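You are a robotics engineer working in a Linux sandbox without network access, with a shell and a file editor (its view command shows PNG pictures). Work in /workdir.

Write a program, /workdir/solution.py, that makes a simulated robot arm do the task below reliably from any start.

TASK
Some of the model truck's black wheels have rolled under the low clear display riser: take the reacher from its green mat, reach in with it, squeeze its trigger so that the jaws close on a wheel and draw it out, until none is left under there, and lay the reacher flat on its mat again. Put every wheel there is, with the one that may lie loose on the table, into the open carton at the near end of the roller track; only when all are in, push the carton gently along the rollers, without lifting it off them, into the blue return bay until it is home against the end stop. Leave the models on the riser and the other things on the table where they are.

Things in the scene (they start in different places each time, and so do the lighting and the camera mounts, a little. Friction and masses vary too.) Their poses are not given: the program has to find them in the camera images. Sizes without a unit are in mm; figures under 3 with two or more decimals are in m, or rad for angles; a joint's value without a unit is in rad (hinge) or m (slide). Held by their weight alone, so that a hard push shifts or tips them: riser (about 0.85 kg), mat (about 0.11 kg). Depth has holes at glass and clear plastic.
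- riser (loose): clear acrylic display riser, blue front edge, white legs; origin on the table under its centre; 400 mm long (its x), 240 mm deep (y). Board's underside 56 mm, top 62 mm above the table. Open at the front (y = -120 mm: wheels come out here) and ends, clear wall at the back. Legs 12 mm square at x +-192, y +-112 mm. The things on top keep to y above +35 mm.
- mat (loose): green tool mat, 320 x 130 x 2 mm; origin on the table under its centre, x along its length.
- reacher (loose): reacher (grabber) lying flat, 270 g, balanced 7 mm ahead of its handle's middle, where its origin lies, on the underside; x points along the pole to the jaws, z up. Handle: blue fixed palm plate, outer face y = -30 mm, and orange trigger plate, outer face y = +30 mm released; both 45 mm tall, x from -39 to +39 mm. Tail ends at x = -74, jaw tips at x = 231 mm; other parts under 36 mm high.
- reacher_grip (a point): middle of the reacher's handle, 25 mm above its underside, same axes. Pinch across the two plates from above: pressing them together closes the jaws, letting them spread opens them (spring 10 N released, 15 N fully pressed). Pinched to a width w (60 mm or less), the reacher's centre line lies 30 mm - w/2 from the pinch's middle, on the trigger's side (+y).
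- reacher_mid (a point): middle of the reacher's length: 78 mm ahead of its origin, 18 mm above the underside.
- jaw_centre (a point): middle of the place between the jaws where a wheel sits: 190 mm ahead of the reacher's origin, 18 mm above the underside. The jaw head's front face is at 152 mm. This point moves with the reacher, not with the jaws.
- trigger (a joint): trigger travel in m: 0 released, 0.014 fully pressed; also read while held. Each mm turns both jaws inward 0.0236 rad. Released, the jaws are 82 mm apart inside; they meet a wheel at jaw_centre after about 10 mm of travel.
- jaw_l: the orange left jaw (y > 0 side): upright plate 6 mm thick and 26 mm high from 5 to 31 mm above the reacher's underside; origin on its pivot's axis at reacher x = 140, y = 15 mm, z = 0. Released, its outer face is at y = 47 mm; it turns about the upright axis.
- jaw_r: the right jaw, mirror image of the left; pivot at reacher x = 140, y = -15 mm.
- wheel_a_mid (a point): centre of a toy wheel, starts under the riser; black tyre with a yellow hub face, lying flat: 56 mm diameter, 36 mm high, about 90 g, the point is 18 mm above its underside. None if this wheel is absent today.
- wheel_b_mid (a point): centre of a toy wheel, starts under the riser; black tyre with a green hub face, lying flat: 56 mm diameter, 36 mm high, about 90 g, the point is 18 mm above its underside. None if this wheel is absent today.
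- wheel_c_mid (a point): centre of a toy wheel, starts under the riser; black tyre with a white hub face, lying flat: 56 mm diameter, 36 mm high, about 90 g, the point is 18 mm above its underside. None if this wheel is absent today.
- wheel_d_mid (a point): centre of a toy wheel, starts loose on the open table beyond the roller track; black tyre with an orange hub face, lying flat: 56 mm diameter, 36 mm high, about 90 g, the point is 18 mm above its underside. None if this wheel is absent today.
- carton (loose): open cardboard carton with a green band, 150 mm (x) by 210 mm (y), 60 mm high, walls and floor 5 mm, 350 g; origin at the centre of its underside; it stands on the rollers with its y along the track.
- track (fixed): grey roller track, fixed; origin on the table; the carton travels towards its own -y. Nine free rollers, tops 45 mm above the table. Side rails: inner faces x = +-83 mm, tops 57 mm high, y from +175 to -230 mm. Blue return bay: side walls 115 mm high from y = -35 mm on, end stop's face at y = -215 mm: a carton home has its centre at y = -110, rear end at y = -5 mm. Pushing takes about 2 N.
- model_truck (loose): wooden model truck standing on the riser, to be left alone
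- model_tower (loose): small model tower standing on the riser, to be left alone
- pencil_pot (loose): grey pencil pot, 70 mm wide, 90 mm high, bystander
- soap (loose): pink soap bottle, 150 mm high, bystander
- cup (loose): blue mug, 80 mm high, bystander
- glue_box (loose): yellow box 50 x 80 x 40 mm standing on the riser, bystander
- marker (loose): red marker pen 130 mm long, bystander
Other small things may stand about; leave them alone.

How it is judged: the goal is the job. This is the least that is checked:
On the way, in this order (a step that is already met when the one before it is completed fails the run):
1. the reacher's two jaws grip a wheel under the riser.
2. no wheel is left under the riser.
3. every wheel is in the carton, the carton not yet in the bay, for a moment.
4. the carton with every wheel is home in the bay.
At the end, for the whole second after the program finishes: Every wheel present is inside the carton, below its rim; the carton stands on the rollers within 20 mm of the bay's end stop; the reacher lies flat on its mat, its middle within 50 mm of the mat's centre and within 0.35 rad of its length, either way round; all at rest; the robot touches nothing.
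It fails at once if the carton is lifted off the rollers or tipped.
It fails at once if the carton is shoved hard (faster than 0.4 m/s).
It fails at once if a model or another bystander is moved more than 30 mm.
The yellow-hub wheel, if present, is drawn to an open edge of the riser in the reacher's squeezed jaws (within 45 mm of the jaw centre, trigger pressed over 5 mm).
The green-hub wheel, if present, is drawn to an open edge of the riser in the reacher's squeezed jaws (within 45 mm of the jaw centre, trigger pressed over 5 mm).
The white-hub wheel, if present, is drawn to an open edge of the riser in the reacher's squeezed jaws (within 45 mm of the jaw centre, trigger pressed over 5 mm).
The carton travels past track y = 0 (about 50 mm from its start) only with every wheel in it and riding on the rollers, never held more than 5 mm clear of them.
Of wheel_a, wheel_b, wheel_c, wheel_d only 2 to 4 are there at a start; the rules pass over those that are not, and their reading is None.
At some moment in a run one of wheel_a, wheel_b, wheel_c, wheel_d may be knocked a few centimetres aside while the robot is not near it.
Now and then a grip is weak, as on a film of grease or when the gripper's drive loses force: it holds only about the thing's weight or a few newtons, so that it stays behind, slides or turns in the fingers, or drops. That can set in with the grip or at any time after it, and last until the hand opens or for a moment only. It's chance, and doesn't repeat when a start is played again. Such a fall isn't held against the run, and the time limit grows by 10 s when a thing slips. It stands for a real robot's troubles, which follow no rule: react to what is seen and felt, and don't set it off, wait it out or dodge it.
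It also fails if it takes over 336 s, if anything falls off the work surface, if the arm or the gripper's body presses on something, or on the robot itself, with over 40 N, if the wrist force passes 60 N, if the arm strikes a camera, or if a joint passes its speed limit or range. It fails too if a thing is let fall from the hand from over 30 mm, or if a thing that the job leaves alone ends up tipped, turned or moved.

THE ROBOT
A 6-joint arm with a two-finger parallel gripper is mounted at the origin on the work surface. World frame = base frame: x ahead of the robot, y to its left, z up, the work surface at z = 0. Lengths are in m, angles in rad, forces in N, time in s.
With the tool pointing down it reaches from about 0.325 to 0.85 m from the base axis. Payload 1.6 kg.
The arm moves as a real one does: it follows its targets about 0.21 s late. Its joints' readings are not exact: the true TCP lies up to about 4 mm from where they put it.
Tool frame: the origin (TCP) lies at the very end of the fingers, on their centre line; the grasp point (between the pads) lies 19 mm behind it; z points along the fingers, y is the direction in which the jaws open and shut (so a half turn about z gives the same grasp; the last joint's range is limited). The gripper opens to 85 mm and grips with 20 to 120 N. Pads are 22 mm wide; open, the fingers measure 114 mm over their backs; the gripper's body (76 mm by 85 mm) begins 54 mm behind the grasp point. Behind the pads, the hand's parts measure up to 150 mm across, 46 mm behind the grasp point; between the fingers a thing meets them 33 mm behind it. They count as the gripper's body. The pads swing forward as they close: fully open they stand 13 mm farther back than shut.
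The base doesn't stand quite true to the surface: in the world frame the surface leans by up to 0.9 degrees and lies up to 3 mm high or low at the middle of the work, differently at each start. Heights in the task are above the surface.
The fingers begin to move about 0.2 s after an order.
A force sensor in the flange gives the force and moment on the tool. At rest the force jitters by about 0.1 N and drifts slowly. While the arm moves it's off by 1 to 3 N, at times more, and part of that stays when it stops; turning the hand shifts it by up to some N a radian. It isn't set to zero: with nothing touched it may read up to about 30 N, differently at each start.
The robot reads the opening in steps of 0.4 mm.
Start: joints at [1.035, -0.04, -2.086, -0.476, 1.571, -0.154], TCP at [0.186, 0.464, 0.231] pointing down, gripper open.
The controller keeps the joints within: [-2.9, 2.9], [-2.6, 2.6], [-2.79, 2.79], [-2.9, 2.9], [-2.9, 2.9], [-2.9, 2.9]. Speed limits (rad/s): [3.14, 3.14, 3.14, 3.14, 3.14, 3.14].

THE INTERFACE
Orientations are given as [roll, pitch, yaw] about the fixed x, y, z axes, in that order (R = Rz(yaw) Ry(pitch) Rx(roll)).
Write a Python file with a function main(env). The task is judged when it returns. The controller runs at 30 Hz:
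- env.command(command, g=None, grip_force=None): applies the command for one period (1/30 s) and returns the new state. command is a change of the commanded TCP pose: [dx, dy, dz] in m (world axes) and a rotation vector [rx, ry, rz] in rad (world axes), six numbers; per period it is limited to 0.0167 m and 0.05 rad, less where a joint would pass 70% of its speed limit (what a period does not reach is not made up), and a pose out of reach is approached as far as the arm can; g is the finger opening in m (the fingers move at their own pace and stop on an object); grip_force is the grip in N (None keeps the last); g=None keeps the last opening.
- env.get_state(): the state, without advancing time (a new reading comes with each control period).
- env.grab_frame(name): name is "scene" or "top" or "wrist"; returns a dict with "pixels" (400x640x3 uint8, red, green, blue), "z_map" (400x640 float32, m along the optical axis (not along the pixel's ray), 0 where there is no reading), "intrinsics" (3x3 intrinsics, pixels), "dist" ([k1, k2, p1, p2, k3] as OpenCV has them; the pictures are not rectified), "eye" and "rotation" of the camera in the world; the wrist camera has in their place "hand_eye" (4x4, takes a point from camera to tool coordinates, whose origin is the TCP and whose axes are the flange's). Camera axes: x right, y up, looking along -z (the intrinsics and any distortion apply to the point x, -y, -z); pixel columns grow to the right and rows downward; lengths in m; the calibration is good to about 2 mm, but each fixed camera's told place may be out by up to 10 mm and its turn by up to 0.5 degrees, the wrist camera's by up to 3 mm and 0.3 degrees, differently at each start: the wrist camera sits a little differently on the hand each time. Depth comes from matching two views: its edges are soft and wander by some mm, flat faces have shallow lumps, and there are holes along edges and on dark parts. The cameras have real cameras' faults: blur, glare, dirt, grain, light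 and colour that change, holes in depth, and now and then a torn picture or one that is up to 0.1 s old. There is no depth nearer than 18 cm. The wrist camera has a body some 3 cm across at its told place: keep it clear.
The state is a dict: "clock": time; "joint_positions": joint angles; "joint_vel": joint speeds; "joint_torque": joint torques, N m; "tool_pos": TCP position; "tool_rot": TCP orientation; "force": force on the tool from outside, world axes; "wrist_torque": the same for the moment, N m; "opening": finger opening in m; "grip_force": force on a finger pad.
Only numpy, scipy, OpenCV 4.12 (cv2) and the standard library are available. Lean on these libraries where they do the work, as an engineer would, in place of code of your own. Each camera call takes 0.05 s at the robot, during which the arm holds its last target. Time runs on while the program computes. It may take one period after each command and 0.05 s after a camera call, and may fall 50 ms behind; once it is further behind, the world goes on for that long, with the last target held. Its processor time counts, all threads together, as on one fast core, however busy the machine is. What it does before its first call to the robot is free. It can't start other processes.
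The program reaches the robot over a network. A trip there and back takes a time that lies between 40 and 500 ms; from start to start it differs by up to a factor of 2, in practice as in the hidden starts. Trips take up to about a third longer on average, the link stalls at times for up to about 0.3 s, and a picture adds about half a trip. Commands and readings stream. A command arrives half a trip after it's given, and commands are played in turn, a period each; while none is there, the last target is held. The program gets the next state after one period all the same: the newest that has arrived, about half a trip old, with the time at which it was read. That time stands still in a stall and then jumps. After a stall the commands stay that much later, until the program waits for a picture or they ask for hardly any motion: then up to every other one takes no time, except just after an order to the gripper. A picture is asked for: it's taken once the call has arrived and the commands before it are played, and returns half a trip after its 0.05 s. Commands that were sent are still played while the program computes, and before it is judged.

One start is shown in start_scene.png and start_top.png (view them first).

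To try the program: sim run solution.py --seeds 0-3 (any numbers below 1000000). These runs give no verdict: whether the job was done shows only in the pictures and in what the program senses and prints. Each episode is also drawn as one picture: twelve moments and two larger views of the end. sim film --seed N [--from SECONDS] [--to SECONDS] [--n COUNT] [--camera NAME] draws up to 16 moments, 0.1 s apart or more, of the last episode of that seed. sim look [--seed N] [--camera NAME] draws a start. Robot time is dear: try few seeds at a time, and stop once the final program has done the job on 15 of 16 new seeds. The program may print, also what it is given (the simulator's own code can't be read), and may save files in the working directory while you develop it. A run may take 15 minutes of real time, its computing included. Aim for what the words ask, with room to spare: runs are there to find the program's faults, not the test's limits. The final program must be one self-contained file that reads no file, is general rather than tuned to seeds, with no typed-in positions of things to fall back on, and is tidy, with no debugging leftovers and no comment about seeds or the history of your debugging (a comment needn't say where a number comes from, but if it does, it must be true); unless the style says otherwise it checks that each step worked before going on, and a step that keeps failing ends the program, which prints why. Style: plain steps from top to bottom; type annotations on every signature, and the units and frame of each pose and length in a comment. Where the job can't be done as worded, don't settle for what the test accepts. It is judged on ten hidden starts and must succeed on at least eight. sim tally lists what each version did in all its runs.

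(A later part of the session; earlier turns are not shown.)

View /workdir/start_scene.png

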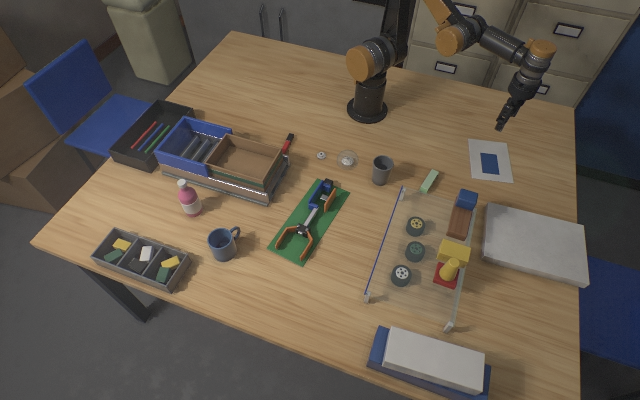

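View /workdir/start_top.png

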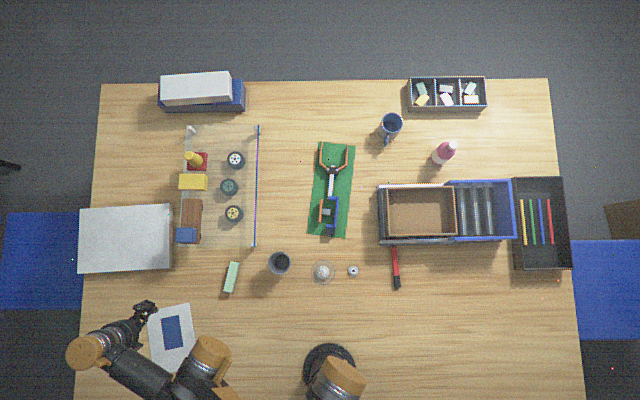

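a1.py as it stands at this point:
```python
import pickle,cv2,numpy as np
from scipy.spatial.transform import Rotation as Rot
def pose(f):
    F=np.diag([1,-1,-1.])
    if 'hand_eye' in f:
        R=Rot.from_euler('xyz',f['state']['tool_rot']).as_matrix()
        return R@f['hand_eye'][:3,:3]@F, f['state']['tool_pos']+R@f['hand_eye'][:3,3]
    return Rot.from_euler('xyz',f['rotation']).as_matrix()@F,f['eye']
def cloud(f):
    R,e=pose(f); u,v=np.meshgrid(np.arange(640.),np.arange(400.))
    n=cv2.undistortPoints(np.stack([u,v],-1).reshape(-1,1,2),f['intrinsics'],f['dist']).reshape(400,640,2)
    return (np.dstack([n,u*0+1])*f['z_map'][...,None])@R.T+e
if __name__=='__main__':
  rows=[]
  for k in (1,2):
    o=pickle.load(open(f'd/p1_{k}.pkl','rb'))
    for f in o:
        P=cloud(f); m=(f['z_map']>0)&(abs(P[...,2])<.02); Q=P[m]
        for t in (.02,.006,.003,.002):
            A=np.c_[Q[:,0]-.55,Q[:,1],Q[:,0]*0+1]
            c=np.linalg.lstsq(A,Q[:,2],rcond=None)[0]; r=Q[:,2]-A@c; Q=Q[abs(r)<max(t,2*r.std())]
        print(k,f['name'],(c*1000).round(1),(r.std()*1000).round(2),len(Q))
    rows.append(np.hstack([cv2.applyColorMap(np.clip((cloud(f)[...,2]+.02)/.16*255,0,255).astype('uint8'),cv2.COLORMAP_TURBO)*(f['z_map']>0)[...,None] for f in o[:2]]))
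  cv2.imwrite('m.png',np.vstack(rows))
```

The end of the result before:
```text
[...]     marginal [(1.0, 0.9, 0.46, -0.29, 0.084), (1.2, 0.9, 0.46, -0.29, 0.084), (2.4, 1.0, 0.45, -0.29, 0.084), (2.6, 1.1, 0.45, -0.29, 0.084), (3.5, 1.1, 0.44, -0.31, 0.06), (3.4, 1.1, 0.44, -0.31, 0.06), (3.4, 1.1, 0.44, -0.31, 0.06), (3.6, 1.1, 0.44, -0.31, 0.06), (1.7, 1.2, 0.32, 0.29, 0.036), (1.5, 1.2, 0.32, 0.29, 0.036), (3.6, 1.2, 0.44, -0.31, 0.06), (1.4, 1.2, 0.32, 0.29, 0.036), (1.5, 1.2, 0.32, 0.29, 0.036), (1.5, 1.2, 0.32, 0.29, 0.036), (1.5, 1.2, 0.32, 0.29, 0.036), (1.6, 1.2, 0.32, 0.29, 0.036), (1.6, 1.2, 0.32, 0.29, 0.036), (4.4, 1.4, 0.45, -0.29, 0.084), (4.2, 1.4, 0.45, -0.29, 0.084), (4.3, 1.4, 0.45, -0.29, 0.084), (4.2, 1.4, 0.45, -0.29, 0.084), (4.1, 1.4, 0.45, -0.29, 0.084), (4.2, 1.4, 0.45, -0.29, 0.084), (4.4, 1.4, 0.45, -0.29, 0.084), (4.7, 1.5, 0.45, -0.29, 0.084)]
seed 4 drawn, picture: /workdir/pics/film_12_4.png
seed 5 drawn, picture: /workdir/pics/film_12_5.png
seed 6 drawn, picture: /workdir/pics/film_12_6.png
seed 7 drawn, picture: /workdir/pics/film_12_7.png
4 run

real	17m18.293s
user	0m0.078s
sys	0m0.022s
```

```bash
cd /workdir; ls d/r074*; cat > lib.py <<'E'
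import pickle,glob,time,sys
exec(open('part1.py').read()+open('part2.py').read()); DBG=[];DBG2=[]
np.set_printoptions(precision=4,suppress=True,linewidth=200)
from a1 import pose as _p
def load(p):
    f=pickle.load(open(glob.glob(p)[0],'rb')); f['z_map']=f['z_map'].astype(np.float32)/1e4; return f
def mk(f):
    R,e=_p(f); return Shot(f,camera_rays(f),R@np.diag([1,-1,-1.]),e)
def show(ps,n=2):
    im=[load(p)['pixels'][...,::-1] for p in ps]
    cv2.imwrite('m.png',np.vstack([np.hstack(im[i:i+n]) for i in range(0,len(im),n)]))
E
python3 -c "
from lib import *
show(['d/r074*/000*','d/r074*/001*','d/r074*/002*',sorted(glob.glob('d/r074*/*wrist_060*')+glob.glob('d/r074*/*wrist_061*'))[0],'d/r041*/003*',sorted(glob.glob('d/r041*/*wrist_160*'))[0]])"
```

View /workdir/m.png

```text
000_top_000.1.pkl
001_scene_000.4.pkl
002_wrist_003.5.pkl
003_top_003.7.pkl
004_scene_004.5.pkl
005_wrist_007.0.pkl
006_scene_007.3.pkl
007_wrist_012.3.pkl
008_wrist_013.3.pkl
009_wrist_018.2.pkl
010_scene_018.4.pkl
011_wrist_025.5.pkl
012_scene_025.6.pkl
013_top_025.9.pkl
014_scene_026.2.pkl
015_wrist_030.2.pkl
016_scene_030.3.pkl
017_top_030.6.pkl
018_scene_030.9.pkl
019_wrist_036.0.pkl
020_scene_036.2.pkl
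021_top_036.4.pkl
022_scene_036.7.pkl
023_wrist_042.5.pkl
024_scene_042.7.pkl
025_top_042.9.pkl
026_scene_043.2.pkl
027_wrist_048.4.pkl
028_scene_048.6.pkl
029_top_048.8.pkl
030_scene_049.1.pkl
031_wrist_060.9.pkl
032_wrist_063.0.pkl
033_scene_063.3.pkl
034_wrist_065.7.pkl
035_wrist_068.9.pkl
036_wrist_073.3.pkl
037_wrist_077.5.pkl
038_wrist_082.7.pkl
039_wrist_084.8.pkl
040_wrist_088.8.pkl
041_wrist_091.6.pkl
042_wrist_096.9.pkl
043_wrist_100.6.pkl
044_top_101.0.pkl
045_scene_102.0.pkl
046_wrist_104.7.pkl
047_scene_105.0.pkl
048_wrist_107.4.pkl
049_wrist_111.2.pkl
050_top_111.5.pkl
051_scene_112.6.pkl
052_wrist_115.3.pkl
053_scene_115.5.pkl
054_wrist_117.9.pkl
055_wrist_121.5.pkl
056_top_121.7.pkl
057_scene_122.7.pkl
058_wrist_125.3.pkl
059_scene_125.6.pkl
060_wrist_127.9.pkl
061_wrist_131.7.pkl
062_top_132.0.pkl
063_scene_133.3.pkl
064_wrist_135.9.pkl
065_scene_136.2.pkl
066_wrist_138.6.pkl
067_wrist_142.3.pkl
068_top_142.5.pkl
069_scene_143.6.pkl
070_wrist_146.3.pkl
071_scene_146.6.pkl
072_wrist_149.0.pkl
073_wrist_152.8.pkl
074_top_153.0.pkl
075_scene_154.1.pkl
076_wrist_156.8.pkl
077_scene_157.1.pkl
078_wrist_159.4.pkl
079_wrist_163.2.pkl
080_top_163.4.pkl
081_scene_164.4.pkl
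states.pkl
```

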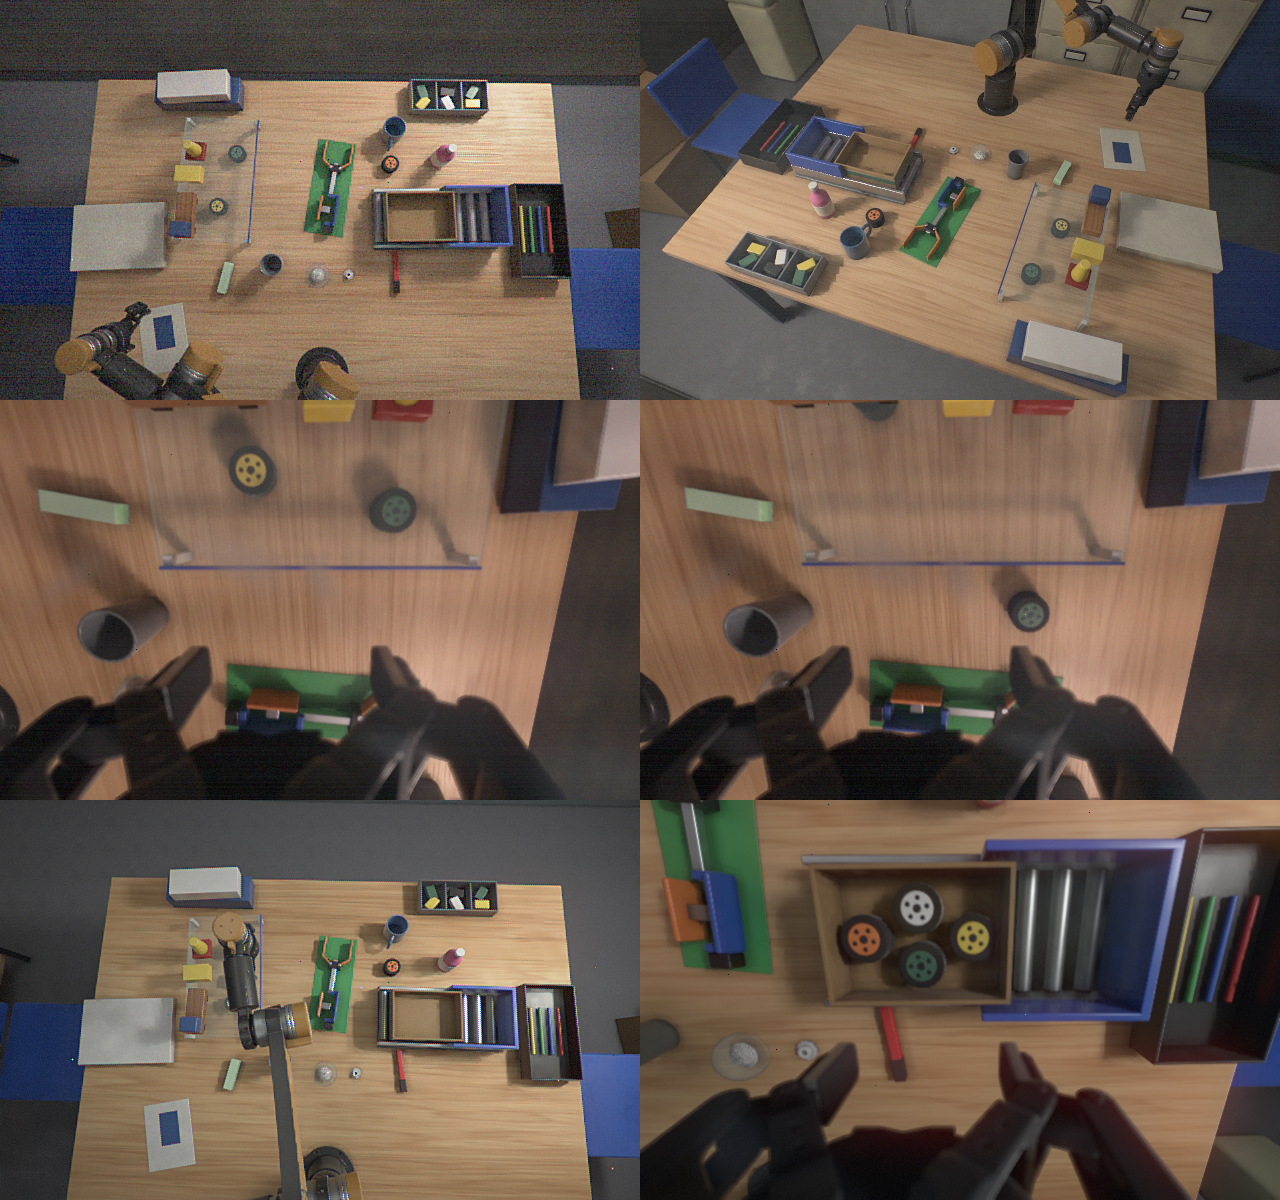

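```bash
cd /workdir; python3 -c "
from lib import *
r=[]
for n in (3,4,10,12,13,16,17,20,21,24,25,28,29,33):
  f=load(f'd/r074*/{n:03d}*'); s=mk(f); im=np.nan_to_num(s.sample(grid(np.array([.58,.31,0]),(.17,.17),.001),.036))[::-1,:,::-1]*[100,140,180]
  im=im.clip(0,255).astype('uint8').copy(); cv2.putText(im,f['name']+' %.1f'%f['state']['clock'],(5,15),0,.5,(0,0,255)); r.append(im)
  DBG.clear(); print(n,riser_zone_wheels(s,np.array([.59,.37,-.06])),[(d[0],np.round(d[2:],2)) for d in DBG if min(d[2:])>0.02])
r+= [r[0]*0]*2
cv2.imwrite('m.png',np.vstack([np.hstack(r[i:i+4]) for i in range(0,16,4)]))"
```

View /workdir/m.png

```text
3 [] [(array([0.6409, 0.2837]), array([0.03, 0.05])), (array([0.6355, 0.3286]), array([0.07, 0.09])), (array([0.8652, 0.2944]), array([0.03, 0.03]))]
4 [array([0.7034, 0.2896, 0.036 ]), array([0.5282, 0.3426, 0.036 ])] [(array([0.7034, 0.2896]), array([0.36, 0.14])), (array([0.5282, 0.3426]), array([0.23, 0.17]))]
10 [array([0.7034, 0.2898, 0.036 ]), array([0.5282, 0.3426, 0.036 ])] [(array([0.7034, 0.2898]), array([0.36, 0.14])), (array([0.5282, 0.3426]), array([0.21, 0.15]))]
12 [array([0.6999, 0.1441, 0.033 ])] [(array([0.6999, 0.1441]), array([0.38, 0.3 ]))]
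13 [array([0.6914, 0.1407, 0.0337])] [(array([0.6914, 0.1407]), array([0.38, 0.4 ])), (array([0.5301, 0.4007]), array([0.07, 0.09])), (array([0.8652, 0.2944]), array([0.03, 0.03]))]
16 [array([0.6998, 0.1437, 0.0349])] [(array([0.6998, 0.1437]), array([0.51, 0.31]))]
17 [array([0.6904, 0.1417, 0.0343])] [(array([0.6904, 0.1417]), array([0.48, 0.42])), (array([0.5293, 0.4007]), array([0.07, 0.07]))]
20 [array([0.6998, 0.1437, 0.0354])] [(array([0.6998, 0.1437]), array([0.5 , 0.32])), (array([0.5418, 0.1125]), array([0.03, 0.03]))]
21 [array([0.6904, 0.1417, 0.0324])] [(array([0.6904, 0.1417]), array([0.43, 0.41])), (array([0.8642, 0.2944]), array([0.06, 0.04]))]
24 [array([0.6998, 0.1447, 0.0355])] [(array([0.6998, 0.1447]), array([0.5 , 0.29])), (array([0.3213, 0.3038]), array([0.03, 0.04]))]
25 [array([0.6904, 0.1409, 0.033 ])] [(array([0.6904, 0.1409]), array([0.47, 0.41]))]
28 [array([0.6998, 0.1447, 0.0351])] [(array([0.6998, 0.1447]), array([0.52, 0.29]))]
29 [array([0.6904, 0.1419, 0.0353])] [(array([0.6904, 0.1419]), array([0.39, 0.4 ]))]
33 [array([0.6998, 0.1447, 0.0334])] [(array([0.6998, 0.1447]), array([0.5 , 0.28]))]
```

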